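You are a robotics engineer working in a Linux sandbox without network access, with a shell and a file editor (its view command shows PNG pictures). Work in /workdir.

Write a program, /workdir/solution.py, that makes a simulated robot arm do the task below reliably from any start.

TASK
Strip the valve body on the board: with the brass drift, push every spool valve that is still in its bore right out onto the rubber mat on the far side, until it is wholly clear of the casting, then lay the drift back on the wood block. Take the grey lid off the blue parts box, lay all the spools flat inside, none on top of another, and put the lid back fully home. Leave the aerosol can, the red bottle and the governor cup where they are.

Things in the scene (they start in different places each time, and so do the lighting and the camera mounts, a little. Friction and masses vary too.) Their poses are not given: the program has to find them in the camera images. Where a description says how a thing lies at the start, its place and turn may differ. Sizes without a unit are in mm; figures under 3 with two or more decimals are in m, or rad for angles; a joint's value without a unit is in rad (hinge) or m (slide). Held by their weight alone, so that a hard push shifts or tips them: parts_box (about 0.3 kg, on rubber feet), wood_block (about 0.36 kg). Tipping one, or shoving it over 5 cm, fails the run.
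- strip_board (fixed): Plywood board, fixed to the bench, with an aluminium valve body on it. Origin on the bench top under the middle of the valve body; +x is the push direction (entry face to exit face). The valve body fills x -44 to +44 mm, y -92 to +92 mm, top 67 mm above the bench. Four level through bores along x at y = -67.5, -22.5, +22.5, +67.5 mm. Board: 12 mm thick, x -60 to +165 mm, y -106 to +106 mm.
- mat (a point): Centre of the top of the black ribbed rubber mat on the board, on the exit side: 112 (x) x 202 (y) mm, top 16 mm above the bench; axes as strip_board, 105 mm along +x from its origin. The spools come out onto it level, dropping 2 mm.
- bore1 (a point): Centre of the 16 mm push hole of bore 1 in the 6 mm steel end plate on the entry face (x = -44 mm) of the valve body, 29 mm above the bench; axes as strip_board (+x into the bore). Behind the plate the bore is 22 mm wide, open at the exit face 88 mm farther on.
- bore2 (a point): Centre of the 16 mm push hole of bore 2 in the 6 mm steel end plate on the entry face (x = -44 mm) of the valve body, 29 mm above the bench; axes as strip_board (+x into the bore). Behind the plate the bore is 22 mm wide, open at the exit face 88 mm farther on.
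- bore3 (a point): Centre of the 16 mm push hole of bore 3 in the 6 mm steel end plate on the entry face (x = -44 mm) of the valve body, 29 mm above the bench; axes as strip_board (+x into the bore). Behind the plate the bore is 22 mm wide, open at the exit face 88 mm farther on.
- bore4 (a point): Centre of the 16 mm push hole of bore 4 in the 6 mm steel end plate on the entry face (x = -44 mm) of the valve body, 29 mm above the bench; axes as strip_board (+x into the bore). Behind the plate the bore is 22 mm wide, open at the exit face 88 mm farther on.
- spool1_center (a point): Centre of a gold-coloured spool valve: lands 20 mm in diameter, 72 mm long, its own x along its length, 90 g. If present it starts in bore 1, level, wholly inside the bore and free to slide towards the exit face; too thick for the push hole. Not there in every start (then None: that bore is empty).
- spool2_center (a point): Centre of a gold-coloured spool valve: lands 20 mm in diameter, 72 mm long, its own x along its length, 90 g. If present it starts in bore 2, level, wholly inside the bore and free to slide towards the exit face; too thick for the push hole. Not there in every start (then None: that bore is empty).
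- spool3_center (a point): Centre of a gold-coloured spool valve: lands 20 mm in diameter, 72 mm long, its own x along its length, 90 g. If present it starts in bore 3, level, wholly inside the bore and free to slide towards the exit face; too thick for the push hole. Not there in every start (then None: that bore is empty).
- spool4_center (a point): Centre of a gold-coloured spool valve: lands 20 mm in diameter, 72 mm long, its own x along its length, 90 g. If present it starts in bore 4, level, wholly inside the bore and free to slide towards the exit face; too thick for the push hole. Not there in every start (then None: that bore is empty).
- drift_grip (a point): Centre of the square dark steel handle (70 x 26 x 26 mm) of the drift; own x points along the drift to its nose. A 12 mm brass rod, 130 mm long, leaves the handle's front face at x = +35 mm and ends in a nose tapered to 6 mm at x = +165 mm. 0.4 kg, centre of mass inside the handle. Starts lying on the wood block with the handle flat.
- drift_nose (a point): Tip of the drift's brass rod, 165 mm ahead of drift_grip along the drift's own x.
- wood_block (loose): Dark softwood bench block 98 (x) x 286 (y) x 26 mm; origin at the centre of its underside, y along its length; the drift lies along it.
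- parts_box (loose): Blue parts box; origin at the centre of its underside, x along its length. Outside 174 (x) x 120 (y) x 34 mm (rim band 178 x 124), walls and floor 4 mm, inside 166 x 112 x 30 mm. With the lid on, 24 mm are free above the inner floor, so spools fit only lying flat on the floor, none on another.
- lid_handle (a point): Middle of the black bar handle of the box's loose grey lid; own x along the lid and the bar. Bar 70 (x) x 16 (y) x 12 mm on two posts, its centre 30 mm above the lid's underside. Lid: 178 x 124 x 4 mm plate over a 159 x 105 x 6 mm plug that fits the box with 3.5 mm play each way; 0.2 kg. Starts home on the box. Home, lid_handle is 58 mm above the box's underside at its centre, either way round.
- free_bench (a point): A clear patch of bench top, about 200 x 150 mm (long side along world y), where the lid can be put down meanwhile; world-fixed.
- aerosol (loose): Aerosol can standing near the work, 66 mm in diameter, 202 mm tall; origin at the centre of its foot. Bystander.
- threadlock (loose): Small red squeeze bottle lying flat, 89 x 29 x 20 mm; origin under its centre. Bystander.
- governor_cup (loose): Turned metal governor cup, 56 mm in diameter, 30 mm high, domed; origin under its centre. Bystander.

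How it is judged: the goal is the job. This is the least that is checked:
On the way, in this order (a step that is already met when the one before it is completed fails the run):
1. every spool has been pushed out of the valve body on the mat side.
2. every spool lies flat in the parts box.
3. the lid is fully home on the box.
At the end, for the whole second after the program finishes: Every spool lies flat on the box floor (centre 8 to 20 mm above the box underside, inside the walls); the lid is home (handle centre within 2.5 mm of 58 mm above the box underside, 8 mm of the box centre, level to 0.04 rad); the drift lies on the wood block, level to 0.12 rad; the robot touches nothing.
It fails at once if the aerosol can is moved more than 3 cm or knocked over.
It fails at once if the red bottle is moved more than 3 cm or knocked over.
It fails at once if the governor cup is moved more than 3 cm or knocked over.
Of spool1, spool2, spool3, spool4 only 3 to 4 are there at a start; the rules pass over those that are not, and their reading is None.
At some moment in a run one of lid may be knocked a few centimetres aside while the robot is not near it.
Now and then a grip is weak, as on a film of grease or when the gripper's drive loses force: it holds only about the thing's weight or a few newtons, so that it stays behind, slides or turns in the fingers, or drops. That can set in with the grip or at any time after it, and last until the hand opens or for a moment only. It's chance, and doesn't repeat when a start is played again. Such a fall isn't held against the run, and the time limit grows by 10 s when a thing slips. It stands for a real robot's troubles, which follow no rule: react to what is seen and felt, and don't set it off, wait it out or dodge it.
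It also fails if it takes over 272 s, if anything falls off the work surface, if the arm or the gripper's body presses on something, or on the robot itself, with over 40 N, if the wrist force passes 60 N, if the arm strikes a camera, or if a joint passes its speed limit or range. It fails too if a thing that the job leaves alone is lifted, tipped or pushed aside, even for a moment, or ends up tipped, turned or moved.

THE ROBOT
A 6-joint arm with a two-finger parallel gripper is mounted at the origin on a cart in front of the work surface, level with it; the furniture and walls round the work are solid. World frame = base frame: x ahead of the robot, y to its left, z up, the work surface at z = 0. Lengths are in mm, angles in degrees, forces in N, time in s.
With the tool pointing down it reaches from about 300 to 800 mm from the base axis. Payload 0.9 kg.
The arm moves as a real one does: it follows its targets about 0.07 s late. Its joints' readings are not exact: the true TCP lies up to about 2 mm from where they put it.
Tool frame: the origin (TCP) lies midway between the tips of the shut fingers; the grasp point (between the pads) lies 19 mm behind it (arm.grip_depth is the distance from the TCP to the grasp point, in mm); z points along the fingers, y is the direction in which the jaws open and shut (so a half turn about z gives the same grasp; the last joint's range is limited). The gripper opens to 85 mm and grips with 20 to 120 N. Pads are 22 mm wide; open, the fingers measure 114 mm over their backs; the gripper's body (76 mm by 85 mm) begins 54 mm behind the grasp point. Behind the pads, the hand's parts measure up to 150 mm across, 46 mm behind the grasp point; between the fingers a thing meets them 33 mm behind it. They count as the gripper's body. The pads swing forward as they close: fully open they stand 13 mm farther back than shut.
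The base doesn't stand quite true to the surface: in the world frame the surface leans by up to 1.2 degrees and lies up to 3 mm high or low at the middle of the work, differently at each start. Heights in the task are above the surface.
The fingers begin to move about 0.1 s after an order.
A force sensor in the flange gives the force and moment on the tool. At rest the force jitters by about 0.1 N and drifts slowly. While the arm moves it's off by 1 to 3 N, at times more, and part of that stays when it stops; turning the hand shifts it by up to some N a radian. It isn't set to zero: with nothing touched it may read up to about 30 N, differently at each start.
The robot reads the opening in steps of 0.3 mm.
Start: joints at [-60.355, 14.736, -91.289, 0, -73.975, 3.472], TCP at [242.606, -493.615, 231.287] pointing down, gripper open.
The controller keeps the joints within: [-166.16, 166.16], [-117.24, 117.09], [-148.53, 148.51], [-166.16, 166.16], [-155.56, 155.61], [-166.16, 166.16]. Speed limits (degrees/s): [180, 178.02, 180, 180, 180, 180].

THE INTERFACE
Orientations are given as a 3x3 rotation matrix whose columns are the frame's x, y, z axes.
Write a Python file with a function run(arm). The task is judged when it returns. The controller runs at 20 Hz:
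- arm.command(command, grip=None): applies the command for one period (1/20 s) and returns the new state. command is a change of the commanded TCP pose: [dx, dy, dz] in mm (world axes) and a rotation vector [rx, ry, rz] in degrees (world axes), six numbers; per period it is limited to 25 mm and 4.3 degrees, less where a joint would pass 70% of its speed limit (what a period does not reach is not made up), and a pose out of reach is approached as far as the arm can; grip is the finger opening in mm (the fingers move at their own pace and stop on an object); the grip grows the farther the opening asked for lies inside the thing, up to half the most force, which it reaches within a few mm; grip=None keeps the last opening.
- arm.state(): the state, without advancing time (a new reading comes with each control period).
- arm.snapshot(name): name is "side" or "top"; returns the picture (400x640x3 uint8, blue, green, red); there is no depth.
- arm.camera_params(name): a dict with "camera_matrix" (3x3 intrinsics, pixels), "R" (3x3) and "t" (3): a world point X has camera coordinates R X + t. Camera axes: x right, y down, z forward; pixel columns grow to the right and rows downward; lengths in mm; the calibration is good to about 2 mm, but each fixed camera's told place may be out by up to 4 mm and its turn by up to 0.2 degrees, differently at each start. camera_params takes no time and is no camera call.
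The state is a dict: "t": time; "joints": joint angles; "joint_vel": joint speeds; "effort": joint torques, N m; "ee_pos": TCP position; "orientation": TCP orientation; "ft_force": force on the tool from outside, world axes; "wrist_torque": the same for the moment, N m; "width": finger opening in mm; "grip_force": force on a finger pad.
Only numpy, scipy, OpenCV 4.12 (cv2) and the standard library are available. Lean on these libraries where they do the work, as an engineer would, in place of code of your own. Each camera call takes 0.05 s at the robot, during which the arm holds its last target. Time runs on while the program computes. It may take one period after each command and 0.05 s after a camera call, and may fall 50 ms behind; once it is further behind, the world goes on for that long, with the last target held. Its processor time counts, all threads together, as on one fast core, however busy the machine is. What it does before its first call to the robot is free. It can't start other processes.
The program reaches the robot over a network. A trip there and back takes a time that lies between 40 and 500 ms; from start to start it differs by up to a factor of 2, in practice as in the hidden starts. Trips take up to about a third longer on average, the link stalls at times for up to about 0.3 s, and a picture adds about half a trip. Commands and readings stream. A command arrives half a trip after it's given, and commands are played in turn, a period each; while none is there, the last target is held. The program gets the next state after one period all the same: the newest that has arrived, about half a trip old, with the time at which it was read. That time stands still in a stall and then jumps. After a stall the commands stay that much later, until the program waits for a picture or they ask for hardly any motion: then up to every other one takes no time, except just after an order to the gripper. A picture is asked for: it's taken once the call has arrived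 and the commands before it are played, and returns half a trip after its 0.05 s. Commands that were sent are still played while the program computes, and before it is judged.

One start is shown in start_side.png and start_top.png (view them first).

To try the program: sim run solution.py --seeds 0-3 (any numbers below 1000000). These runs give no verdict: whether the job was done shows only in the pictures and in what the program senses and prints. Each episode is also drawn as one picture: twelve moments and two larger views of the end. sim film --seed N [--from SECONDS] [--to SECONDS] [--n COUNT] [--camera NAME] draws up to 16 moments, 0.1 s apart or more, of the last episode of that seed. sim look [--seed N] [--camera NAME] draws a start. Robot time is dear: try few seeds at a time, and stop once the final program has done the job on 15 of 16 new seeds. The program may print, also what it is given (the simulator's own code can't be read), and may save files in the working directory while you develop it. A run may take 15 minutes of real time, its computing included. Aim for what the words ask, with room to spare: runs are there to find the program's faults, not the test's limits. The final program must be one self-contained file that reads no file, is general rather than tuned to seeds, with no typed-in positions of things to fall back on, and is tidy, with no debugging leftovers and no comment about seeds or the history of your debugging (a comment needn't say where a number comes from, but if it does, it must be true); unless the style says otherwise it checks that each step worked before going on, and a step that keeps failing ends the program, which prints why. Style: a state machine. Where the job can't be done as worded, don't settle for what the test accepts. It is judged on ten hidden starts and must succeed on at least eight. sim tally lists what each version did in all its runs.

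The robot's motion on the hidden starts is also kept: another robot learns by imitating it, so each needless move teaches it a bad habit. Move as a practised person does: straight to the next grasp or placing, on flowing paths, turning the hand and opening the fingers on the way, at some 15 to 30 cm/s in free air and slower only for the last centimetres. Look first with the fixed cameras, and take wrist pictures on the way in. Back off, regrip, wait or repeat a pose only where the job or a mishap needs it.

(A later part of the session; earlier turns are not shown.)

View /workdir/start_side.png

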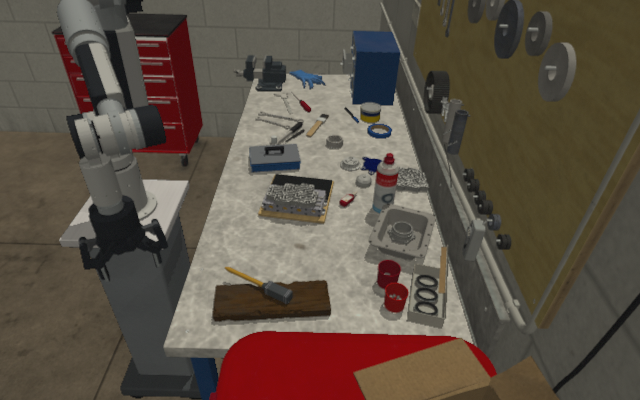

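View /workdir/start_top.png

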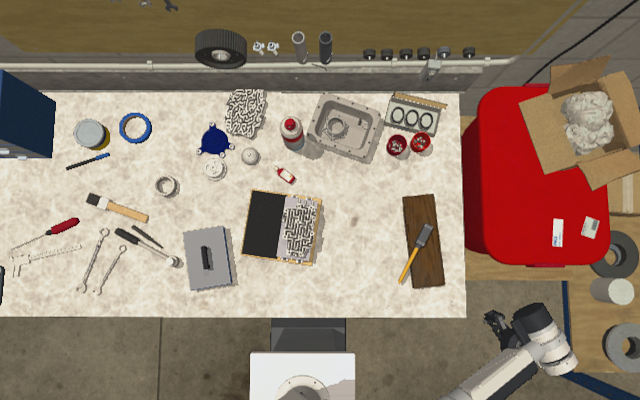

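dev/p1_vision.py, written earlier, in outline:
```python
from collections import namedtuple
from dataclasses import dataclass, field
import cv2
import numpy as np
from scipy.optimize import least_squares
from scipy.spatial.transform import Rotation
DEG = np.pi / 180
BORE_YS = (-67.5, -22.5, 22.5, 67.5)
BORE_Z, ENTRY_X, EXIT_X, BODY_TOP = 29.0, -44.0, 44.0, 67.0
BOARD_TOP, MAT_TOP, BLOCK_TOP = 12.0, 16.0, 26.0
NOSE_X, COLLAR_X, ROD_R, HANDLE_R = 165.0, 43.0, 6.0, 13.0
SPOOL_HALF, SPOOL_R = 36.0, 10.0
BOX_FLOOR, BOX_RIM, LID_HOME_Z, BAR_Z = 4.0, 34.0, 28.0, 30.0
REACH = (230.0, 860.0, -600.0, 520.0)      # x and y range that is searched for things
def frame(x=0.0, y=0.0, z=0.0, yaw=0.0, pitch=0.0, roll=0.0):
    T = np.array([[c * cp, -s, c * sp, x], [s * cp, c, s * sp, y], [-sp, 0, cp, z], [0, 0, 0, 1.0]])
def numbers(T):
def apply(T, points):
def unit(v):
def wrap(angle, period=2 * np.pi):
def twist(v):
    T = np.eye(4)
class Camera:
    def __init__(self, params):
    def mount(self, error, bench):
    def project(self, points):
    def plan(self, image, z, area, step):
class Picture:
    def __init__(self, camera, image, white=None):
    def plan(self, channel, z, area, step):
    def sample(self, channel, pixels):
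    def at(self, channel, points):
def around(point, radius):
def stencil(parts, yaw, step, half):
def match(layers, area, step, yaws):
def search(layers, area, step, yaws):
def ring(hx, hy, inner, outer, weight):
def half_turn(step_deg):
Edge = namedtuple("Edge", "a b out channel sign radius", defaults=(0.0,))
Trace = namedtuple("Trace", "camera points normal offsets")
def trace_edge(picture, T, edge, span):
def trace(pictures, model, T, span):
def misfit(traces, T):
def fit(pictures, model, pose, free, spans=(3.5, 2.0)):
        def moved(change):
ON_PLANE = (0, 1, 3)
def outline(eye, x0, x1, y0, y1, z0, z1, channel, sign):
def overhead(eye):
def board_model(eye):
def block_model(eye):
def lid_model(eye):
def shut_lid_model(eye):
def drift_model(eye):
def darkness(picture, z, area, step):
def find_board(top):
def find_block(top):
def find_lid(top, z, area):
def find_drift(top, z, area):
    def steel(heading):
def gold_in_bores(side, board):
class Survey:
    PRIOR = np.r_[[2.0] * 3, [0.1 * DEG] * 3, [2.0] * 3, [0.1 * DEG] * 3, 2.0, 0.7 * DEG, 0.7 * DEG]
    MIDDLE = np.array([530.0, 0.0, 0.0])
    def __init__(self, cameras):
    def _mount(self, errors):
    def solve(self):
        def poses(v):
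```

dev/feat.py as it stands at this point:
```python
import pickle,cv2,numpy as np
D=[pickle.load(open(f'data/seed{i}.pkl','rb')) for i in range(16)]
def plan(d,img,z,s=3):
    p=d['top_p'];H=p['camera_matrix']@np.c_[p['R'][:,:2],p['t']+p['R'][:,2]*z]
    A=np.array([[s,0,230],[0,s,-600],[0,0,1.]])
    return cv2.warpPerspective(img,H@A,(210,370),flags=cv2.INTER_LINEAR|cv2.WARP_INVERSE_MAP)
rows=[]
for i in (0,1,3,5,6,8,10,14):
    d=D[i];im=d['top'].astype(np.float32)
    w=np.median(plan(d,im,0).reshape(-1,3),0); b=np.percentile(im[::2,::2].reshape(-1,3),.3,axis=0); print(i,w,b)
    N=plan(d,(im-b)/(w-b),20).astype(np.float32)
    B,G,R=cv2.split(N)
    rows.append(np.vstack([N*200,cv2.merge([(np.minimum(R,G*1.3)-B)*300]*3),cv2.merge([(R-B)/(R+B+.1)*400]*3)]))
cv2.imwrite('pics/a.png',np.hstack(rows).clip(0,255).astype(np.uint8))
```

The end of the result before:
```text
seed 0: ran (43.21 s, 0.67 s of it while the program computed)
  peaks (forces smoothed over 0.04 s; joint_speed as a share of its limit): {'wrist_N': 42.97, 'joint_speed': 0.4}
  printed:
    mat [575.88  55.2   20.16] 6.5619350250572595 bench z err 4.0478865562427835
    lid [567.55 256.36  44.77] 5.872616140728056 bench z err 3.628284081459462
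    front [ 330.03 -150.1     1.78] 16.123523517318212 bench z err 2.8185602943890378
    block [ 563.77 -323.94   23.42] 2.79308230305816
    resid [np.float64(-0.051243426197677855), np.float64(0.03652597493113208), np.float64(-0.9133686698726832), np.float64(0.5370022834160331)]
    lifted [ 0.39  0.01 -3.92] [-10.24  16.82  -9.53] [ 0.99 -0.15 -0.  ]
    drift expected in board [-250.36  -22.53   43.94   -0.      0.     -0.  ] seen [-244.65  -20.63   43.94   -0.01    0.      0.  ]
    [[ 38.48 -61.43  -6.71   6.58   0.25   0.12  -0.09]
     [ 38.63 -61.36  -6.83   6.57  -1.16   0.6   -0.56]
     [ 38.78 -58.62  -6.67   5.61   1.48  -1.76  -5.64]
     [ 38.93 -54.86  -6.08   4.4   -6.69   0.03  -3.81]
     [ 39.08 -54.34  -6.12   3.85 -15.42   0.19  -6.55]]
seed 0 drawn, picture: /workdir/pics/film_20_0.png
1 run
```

```bash
cd /workdir; cat > dev/t_rod.py <<'E'
exec(open('dev/t_bias.py').read().split('res={}')[0])
rows=[]
for f in sorted(glob.glob('data/exp[12]_*')):
    L=pickle.load(open(f,'rb')); sh={t:(im,s) for t,im,s in L['shots']}
    T=[(p,z-(.4 if n!='block' else 0)) for n,p,z in L['touch']]
    S,top,side=start(L['p'],sh['start'][0],T)
    for tag in sh:
        if tag in('start','pushed'): continue
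        im,st=sh[tag]; W=np.eye(4); W[:3,:3]=st['orientation']; W[:3,3]=st['ee_pos']; Hd=np.linalg.inv(S.bench)@W@np.diag([1,-1,-1,1.])
        if tag=='grip': flip=np.cos(numbers(Hd)[3]-S.poses['drift'][3])<0
        if flip: Hd=Hd@frame(yaw=np.pi)
        pics=[Picture(S.cameras[n],im[n],w.white) for n,w in(('top',top),('side',side))]
        pp,tr=fit(pics,drift_model,numbers(Hd@frame(-22,0,6))[:5],range(5))
        r=numbers(np.linalg.inv(Hd)@frame(*pp)); print('   ',tag,r[:3],r[3:]/DEG,'nose',apply(np.linalg.inv(Hd)@frame(*pp),(165,0,0)),len(tr),st['width'])
        row=[]
        for n in('top','side'):
            c=S.cameras[n]; u=c.project(apply(Hd,(70,0,6))).astype(int)
            a=cv2.resize(im[n][u[1]-30:u[1]+30,u[0]-45:u[0]+45],None,fx=5,fy=5,interpolation=cv2.INTER_CUBIC)
            for x in(21,80,143):
                q=(c.project(apply(Hd,(x,0,6)))-u+(45,30)+.5)*5-.5; cv2.circle(a,(int(round(q[0])),int(round(q[1]))),2,(255,0,0),-1)
            cv2.putText(a,tag,(5,20),0,.7,(0,255,0),2); row.append(a)
        rows.append(np.hstack(row))
rows=rows[:12]+[rows[0]*0]*(12-len(rows))
cv2.imwrite('pics/a.png',np.hstack([np.vstack(rows[:6]),np.vstack(rows[6:])]))
E
python3 dev/t_rod.py
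```

View /workdir/pics/a.png

```text
    grip [-22.88   3.14   2.81] [-0.53 -0.73 -0.2 ] nose [142.09   1.6    4.92] 8 24.56
    lifted [-22.64   5.18  -2.38] [-1.69 -3.9  -0.25] nose [141.9    0.32   8.84] 8 24.56
    pre [-16.61   2.94  13.99] [-0.74  8.28  0.25] nose [146.66   0.81  -9.77] 4 24.56
    back [-16.4    2.8    5.97] [-0.46  0.95  0.26] nose [148.57   1.48   3.25] 4 24.56
    grip [-21.3    2.64   8.93] [-2.51  2.51 -0.08] nose [143.38  -4.58   1.69] 4 24.56
    lifted [-17.89 -17.25 -14.7 ] [-1.12 -1.67 -0.05] nose [147.01 -20.48  -9.9 ] 4 24.56
    cross0 [-23.59 -13.82 -12.88] [-12.36   9.69  -0.1 ] nose [135.29 -48.64 -40.65] 2 24.56
    cross1 [-12.   -13.31 -11.47] [-8.61  5.71 -0.13] nose [150.33 -37.9  -27.87] 3 24.56
    cross2 [-11.91 -13.21 -11.34] [-8.56  5.66 -0.12] nose [150.46 -37.66 -27.61] 3 24.56
    oblique [-20.9   -1.06  -8.74] [ 0.32 -7.24 -0.18] nose [142.78  -0.16  12.05] 6 24.56
    pre [ -5.21  -0.94 -19.71] [  2.34 -24.85  -0.14] nose [144.39   5.16  49.63] 5 24.56
    cross3 [-10.83 -18.31 -12.54] [-5.12 10.35 -0.13] nose [150.84 -32.8  -42.18] 3 24.56
```

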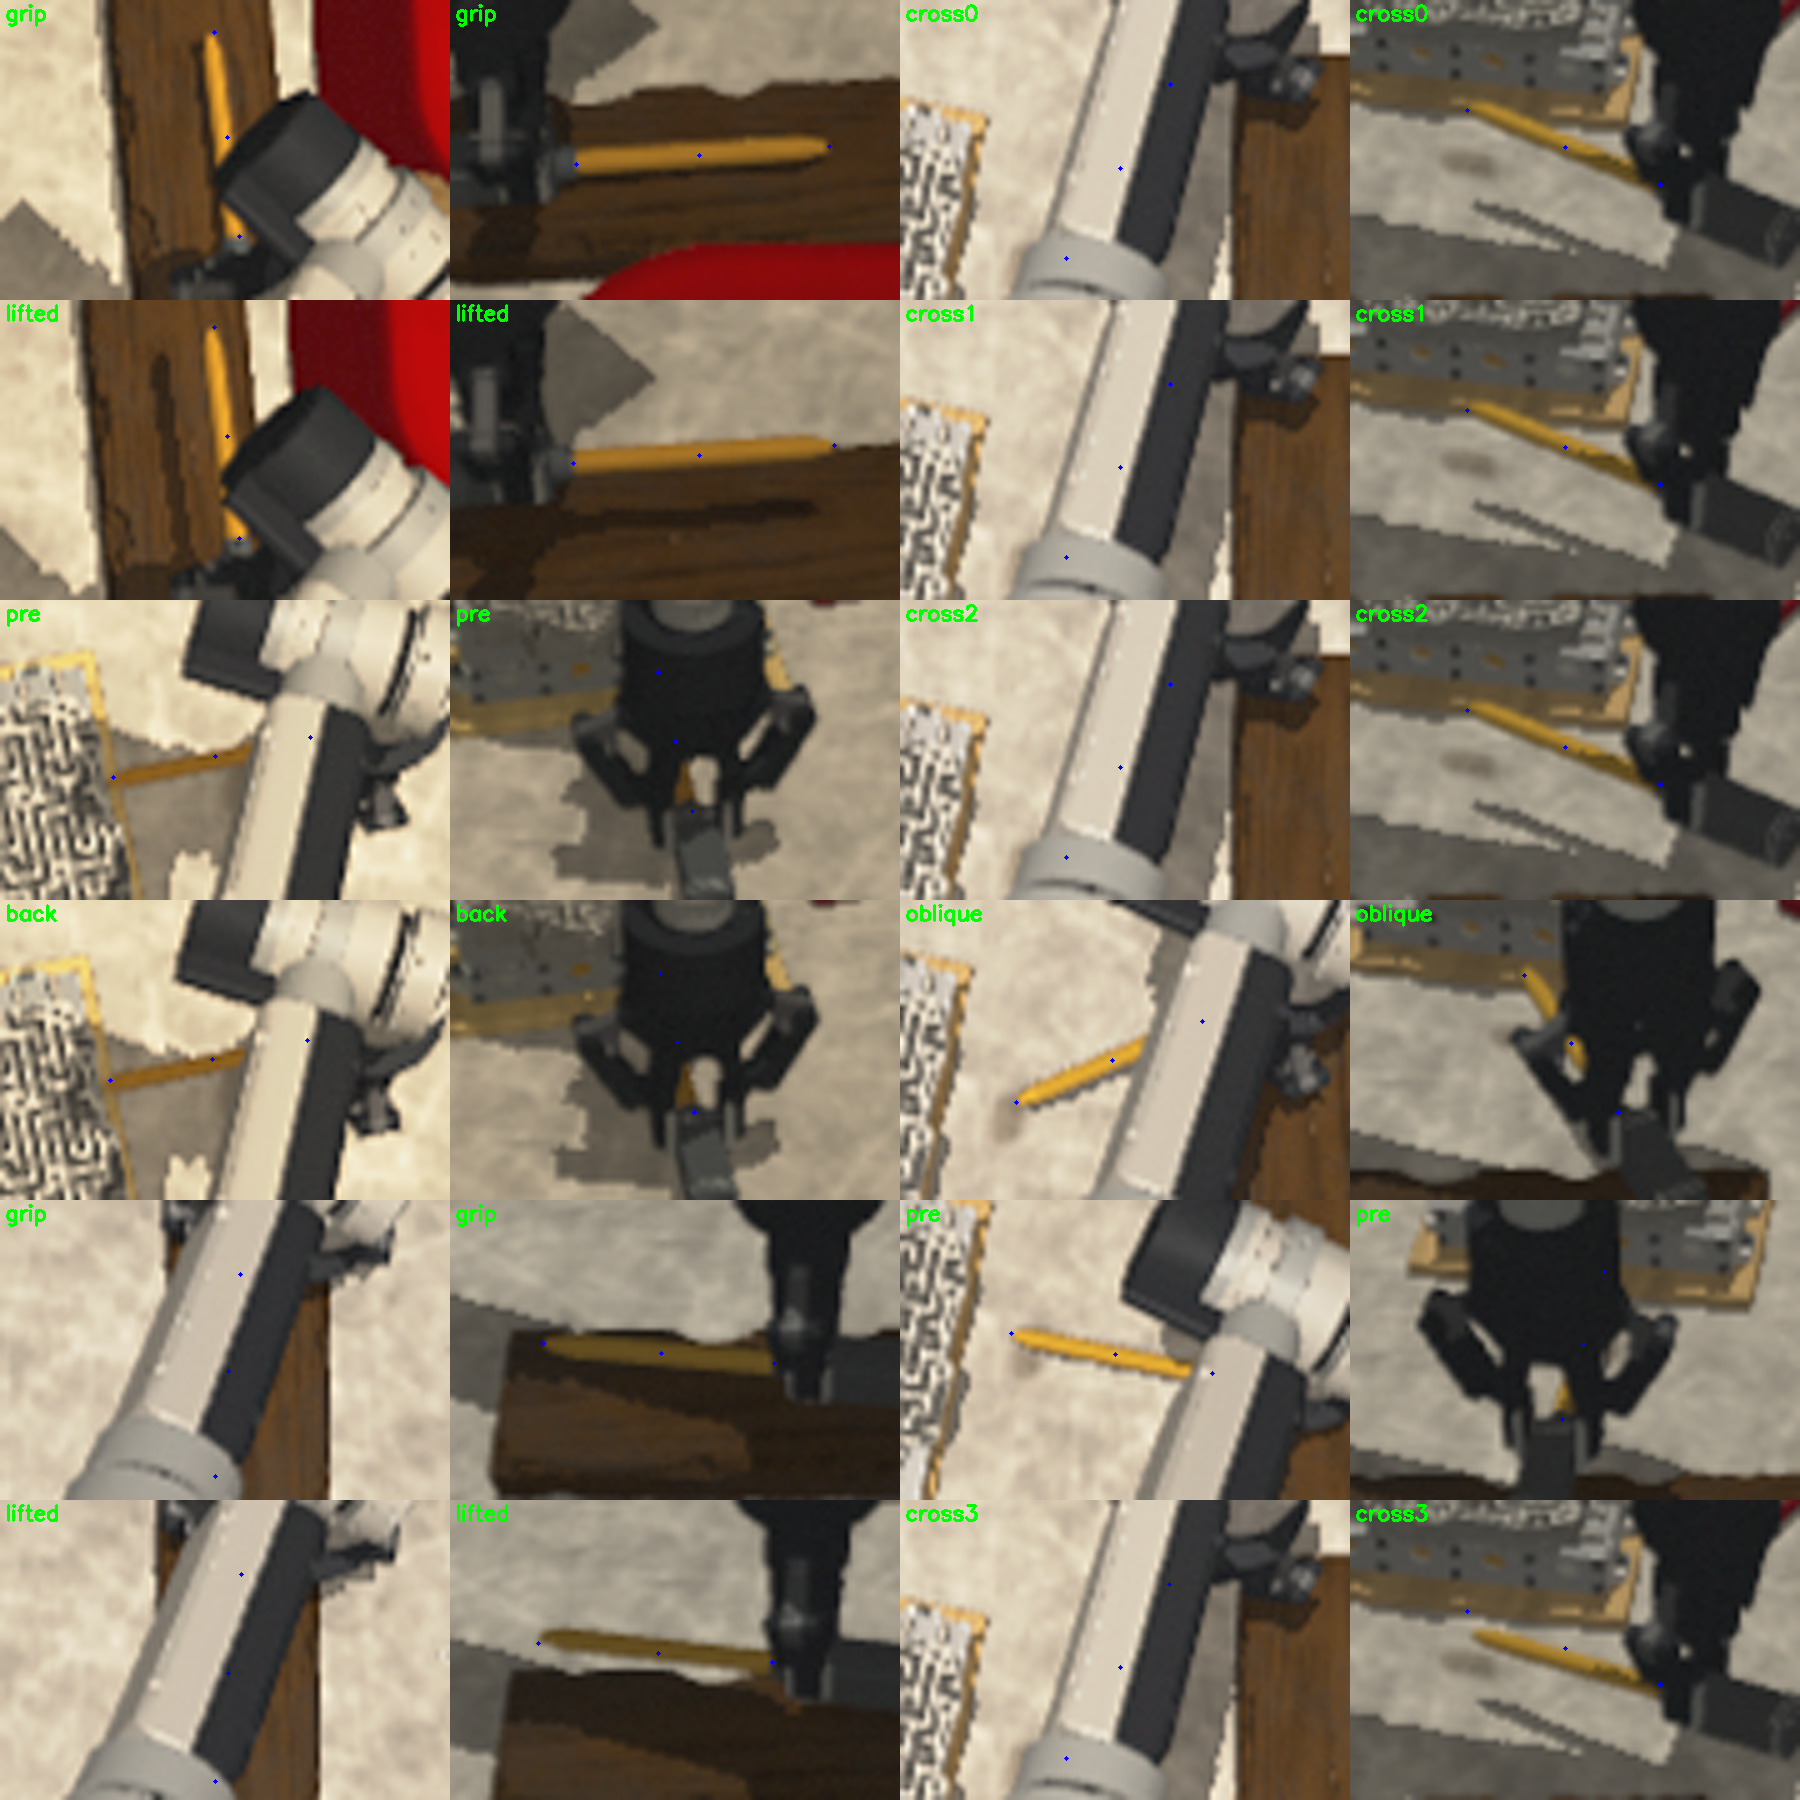

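```bash
cd /workdir; mkdir -p data/look; for s in $(seq 100 179); do f=$(sim look --seed $s --camera top | sed 's/.*picture: //'); mv $f data/look/$s.png; done; cat > dev/t_look.py <<'E'
import sys,pickle,time,glob; sys.path.insert(0,'dev')
from p1_vision import *
np.set_printoptions(precision=0,suppress=True,linewidth=200)
D=[pickle.load(open(f'data/seed{i}.pkl','rb')) for i in range(16)]
p=dict(D[0]['top_p']); p['R']=Rotation.from_matrix([d['top_p']['R'] for d in D]).mean().as_matrix(); p['t']=np.mean([d['top_p']['t'] for d in D],0)
items=[(i,d['top_p'],d['top']) for i,d in enumerate(D)]+[(int(f[-7:-4]),p,cv2.imread(f)) for f in sorted(glob.glob('data/look/*.png'))]
tiles=[];XB=[]
for i,p,im in items:
    c=Camera(p); top=Picture(c,im)
    board=find_board(top); block=find_block(top); lid=find_lid(top,LID_HOME_Z,REACH); drift=find_drift(top,39,around(block,260))
    if any(v is None for v in(board,block,lid,drift)): print(i,'MISSING',board,block,lid,drift); continue
    Bi=np.linalg.inv(frame(*board))
    q=apply(Bi@frame(*block),np.mgrid[-49:50:2,-143:144:2,0:1].reshape(3,-1).T); q=q[abs(q[:,1])<85]
    r,cc=np.nonzero(top.plan('red',15,REACH,2)>.25); b=apply(Bi,np.c_[REACH[0]+2*cc,REACH[2]+2*r,0*r]); b=b[(abs(b[:,1])<90)&(b[:,0]<-44)&(b[:,0]>-260)]
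    XB.append(q[:,0].max())
    if XB[-1]>-200 or len(b): print(i,XB[-1].round(),'bottle',(b.min(0),b.max(0)) if len(b) else '')
    t=im[90:340,140:490].copy()
    for m,P in((board_model,board),(block_model,block),(lid_model,lid),(drift_model,drift)):
        for e in m(apply(np.linalg.inv(frame(*P)),c.eye)):
            u=c.project(apply(frame(*P),[e.a,e.b]))-(140,90); cv2.line(t,*[tuple(int(round(c)) for c in q) for q in u],(0,255,0))
    cv2.putText(t,str(i),(5,20),0,.6,(255,0,0),2); tiles.append(t)
print(np.sort(XB))
tiles=tiles[16:]; tiles+=[tiles[0]*0]*(84-len(tiles))
for k,n in enumerate('ab'): cv2.imwrite(f'pics/{n}.png',np.vstack([np.hstack(tiles[k*42+i*6:k*42+i*6+6]) for i in range(7)]))
E
python3 dev/t_look.py
```

View /workdir/pics/a.png

```text
2 -165.0 bottle 
4 -208.0 bottle (array([-260.,   65.,    0.]), array([-259.,   89.,    0.]))
7 -297.0 bottle (array([-136.,    1.,    0.]), array([-100.,   58.,    0.]))
8 -380.0 bottle (array([-137.,  -90.,    0.]), array([-107.,  -74.,    0.]))
106 -309.0 bottle (array([-114.,  -88.,    0.]), array([-88., -69.,   0.]))
116 -266.0 bottle (array([-140.,  -79.,    0.]), array([-109.,  -60.,    0.]))
127 -278.0 bottle (array([-148.,  -67.,    0.]), array([-124.,   -8.,    0.]))
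Traceback (most recent call last):
  File "/workdir/dev/t_look.py", line 15, in <module>
    XB.append(q[:,0].max())
              ~~~~~~~~~~^^
ValueError: zero-size array to reduction operation maximum which has no identity
```

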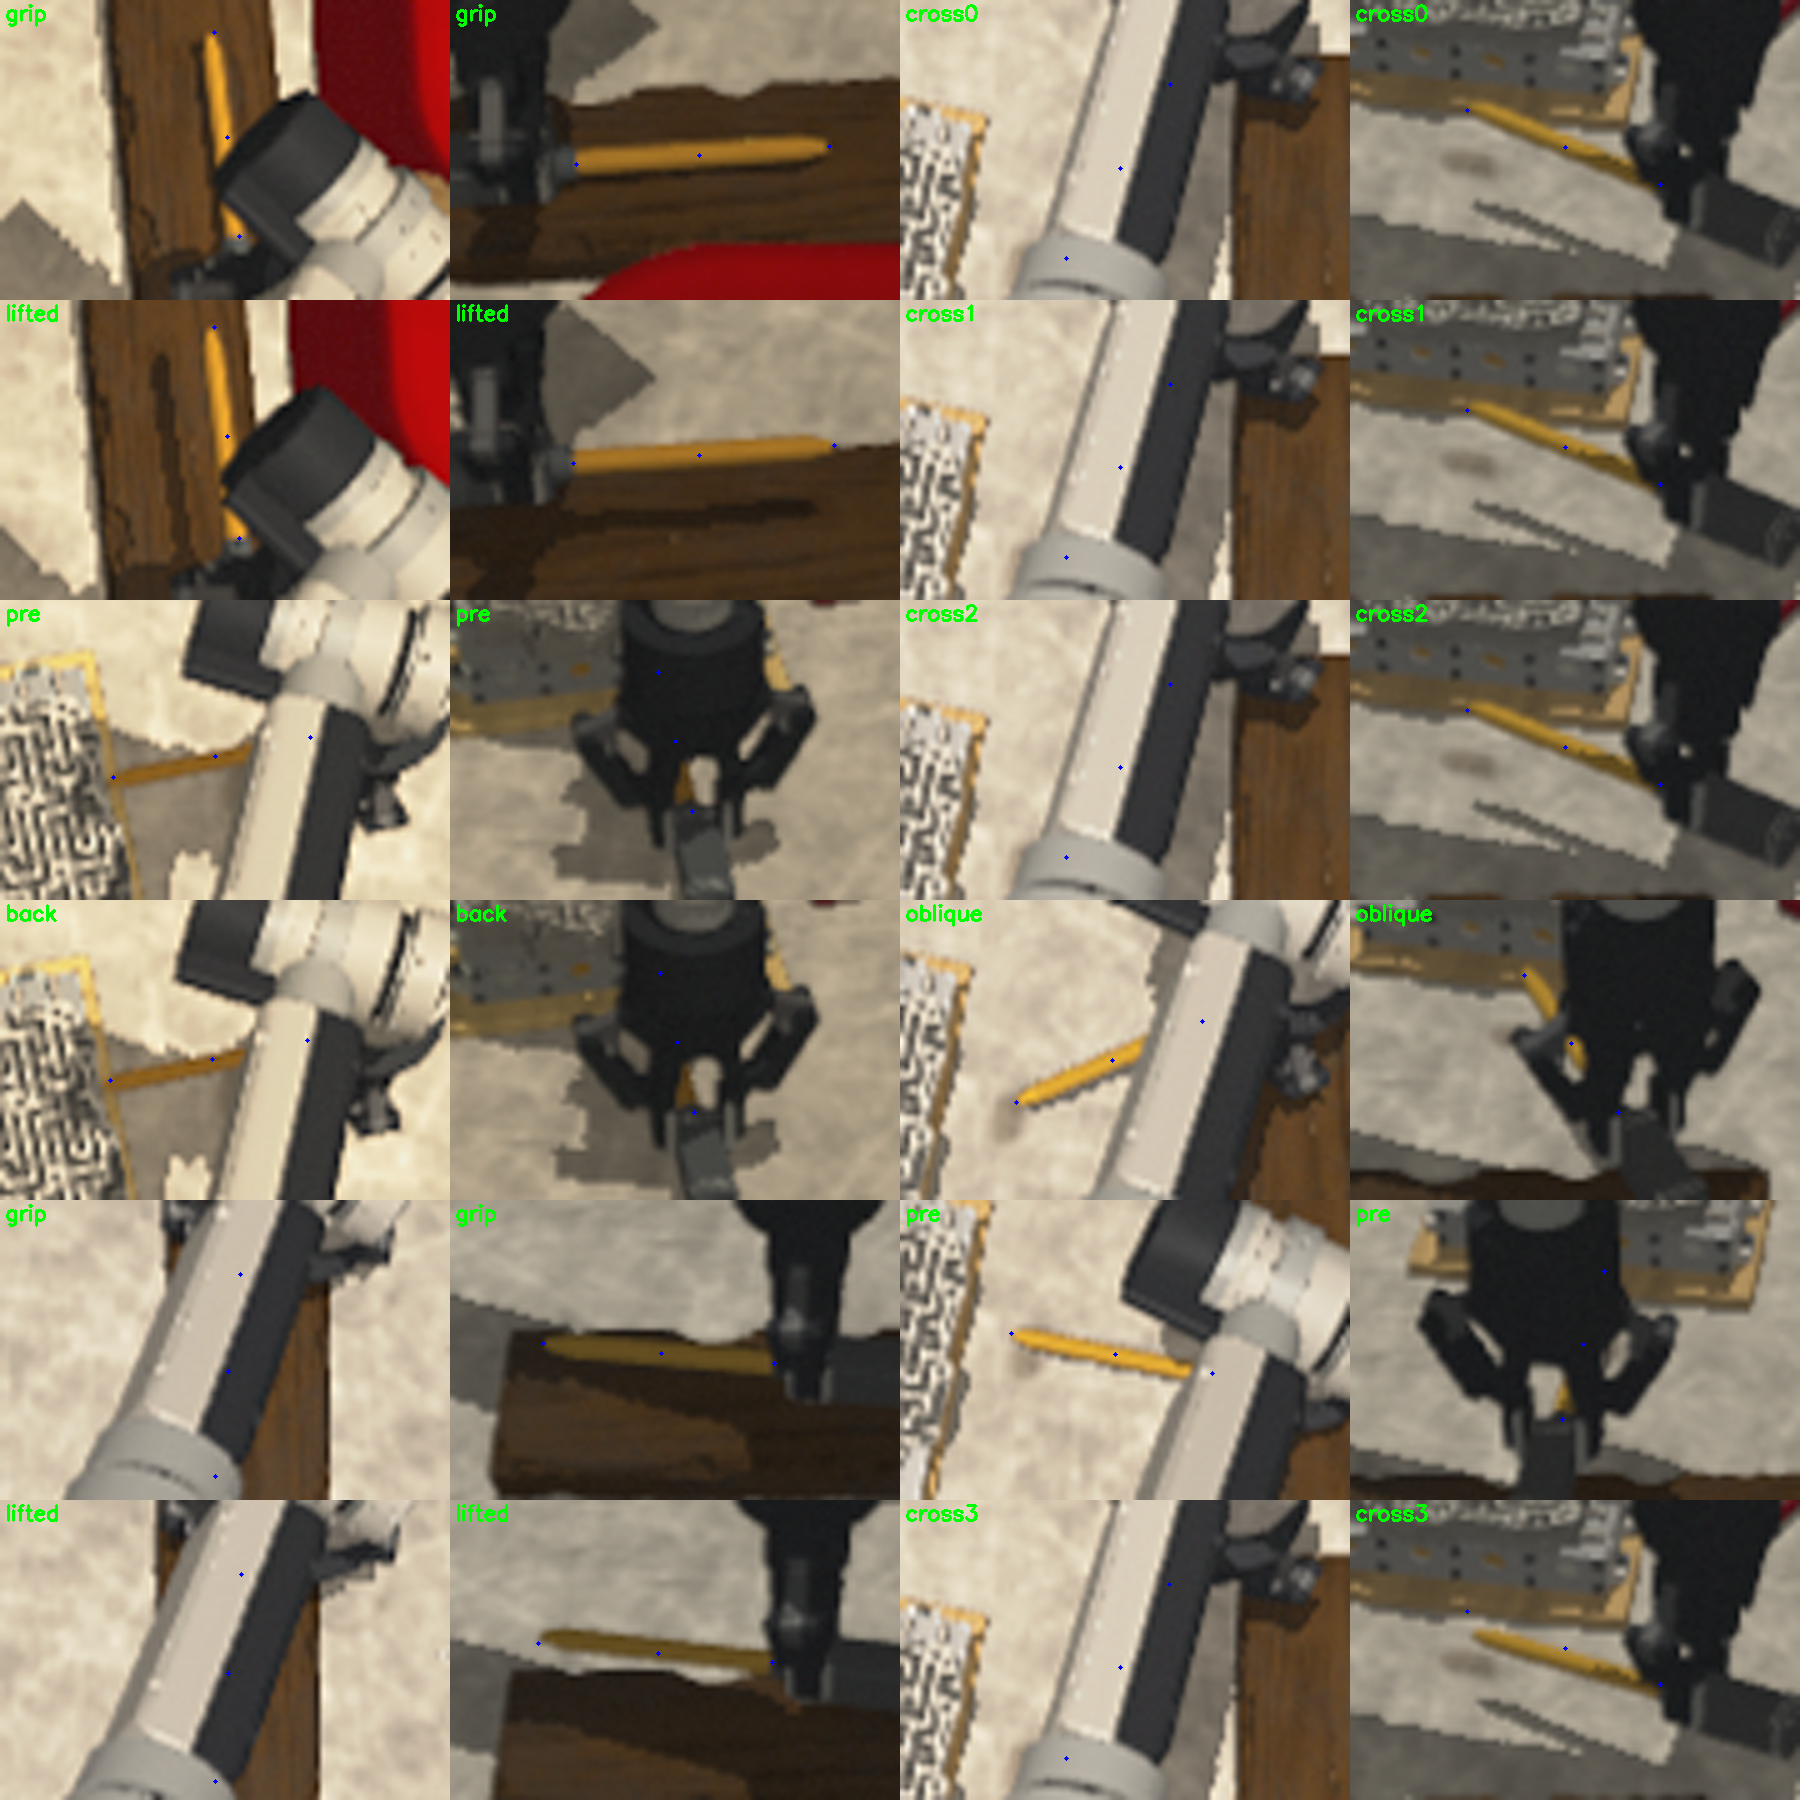

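```bash
cd /workdir; sed -i 's/XB.append(q\[:,0\].max())/XB.append(q[:,0].max() if len(q) else -999.); XB[-1]=np.float64(XB[-1])/' dev/t_look.py; python3 dev/t_look.py
```

View /workdir/pics/a.png

View /workdir/pics/b.png

```text
2 -165.0 bottle 
4 -208.0 bottle (array([-260.,   65.,    0.]), array([-259.,   89.,    0.]))
7 -297.0 bottle (array([-136.,    1.,    0.]), array([-100.,   58.,    0.]))
8 -380.0 bottle (array([-137.,  -90.,    0.]), array([-107.,  -74.,    0.]))
106 -309.0 bottle (array([-114.,  -88.,    0.]), array([-88., -69.,   0.]))
116 -266.0 bottle (array([-140.,  -79.,    0.]), array([-109.,  -60.,    0.]))
127 -278.0 bottle (array([-148.,  -67.,    0.]), array([-124.,   -8.,    0.]))
142 -999.0 bottle (array([-139.,  -85.,    0.]), array([-104.,  -27.,    0.]))
150 -202.0 bottle (array([-254.,   26.,    0.]), array([-239.,   78.,    0.]))
152 -271.0 bottle (array([-124.,  -86.,    0.]), array([-97., -55.,   0.]))
155 -365.0 bottle (array([-128.,   -6.,    0.]), array([-95.,  55.,   0.]))
160 -179.0 bottle (array([-248.,   39.,    0.]), array([-248.,   43.,    0.]))
166 -194.0 bottle 
168 -352.0 bottle (array([-138.,  -54.,    0.]), array([-107.,    5.,    0.]))
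169 -390.0 bottle (array([-173.,  -90.,    0.]), array([-155.,  -87.,    0.]))
177 -345.0 bottle (array([-151.,  -72.,    0.]), array([-119.,  -14.,    0.]))
[-999. -414. -401. -400. -399. -397. -396. -396. -390. -387. -380. -376. -374. -373. -370. -365. -361. -361. -359. -356. -353. -353. -352. -350. -346. -345. -342. -336. -336. -335. -335. -333. -326.
 -325. -323. -321. -313. -311. -309. -308. -305. -300. -300. -299. -297. -296. -295. -295. -293. -289. -288. -286. -284. -284. -282. -278. -277. -277. -273. -271. -270. -269. -269. -266. -264. -264.
 -262. -252. -251. -249. -245. -241. -240. -233. -233. -232. -231. -227. -226. -226. -221. -221. -219. -217. -217. -217. -213. -209. -208. -204. -202. -201. -201. -194. -179. -165.]
```

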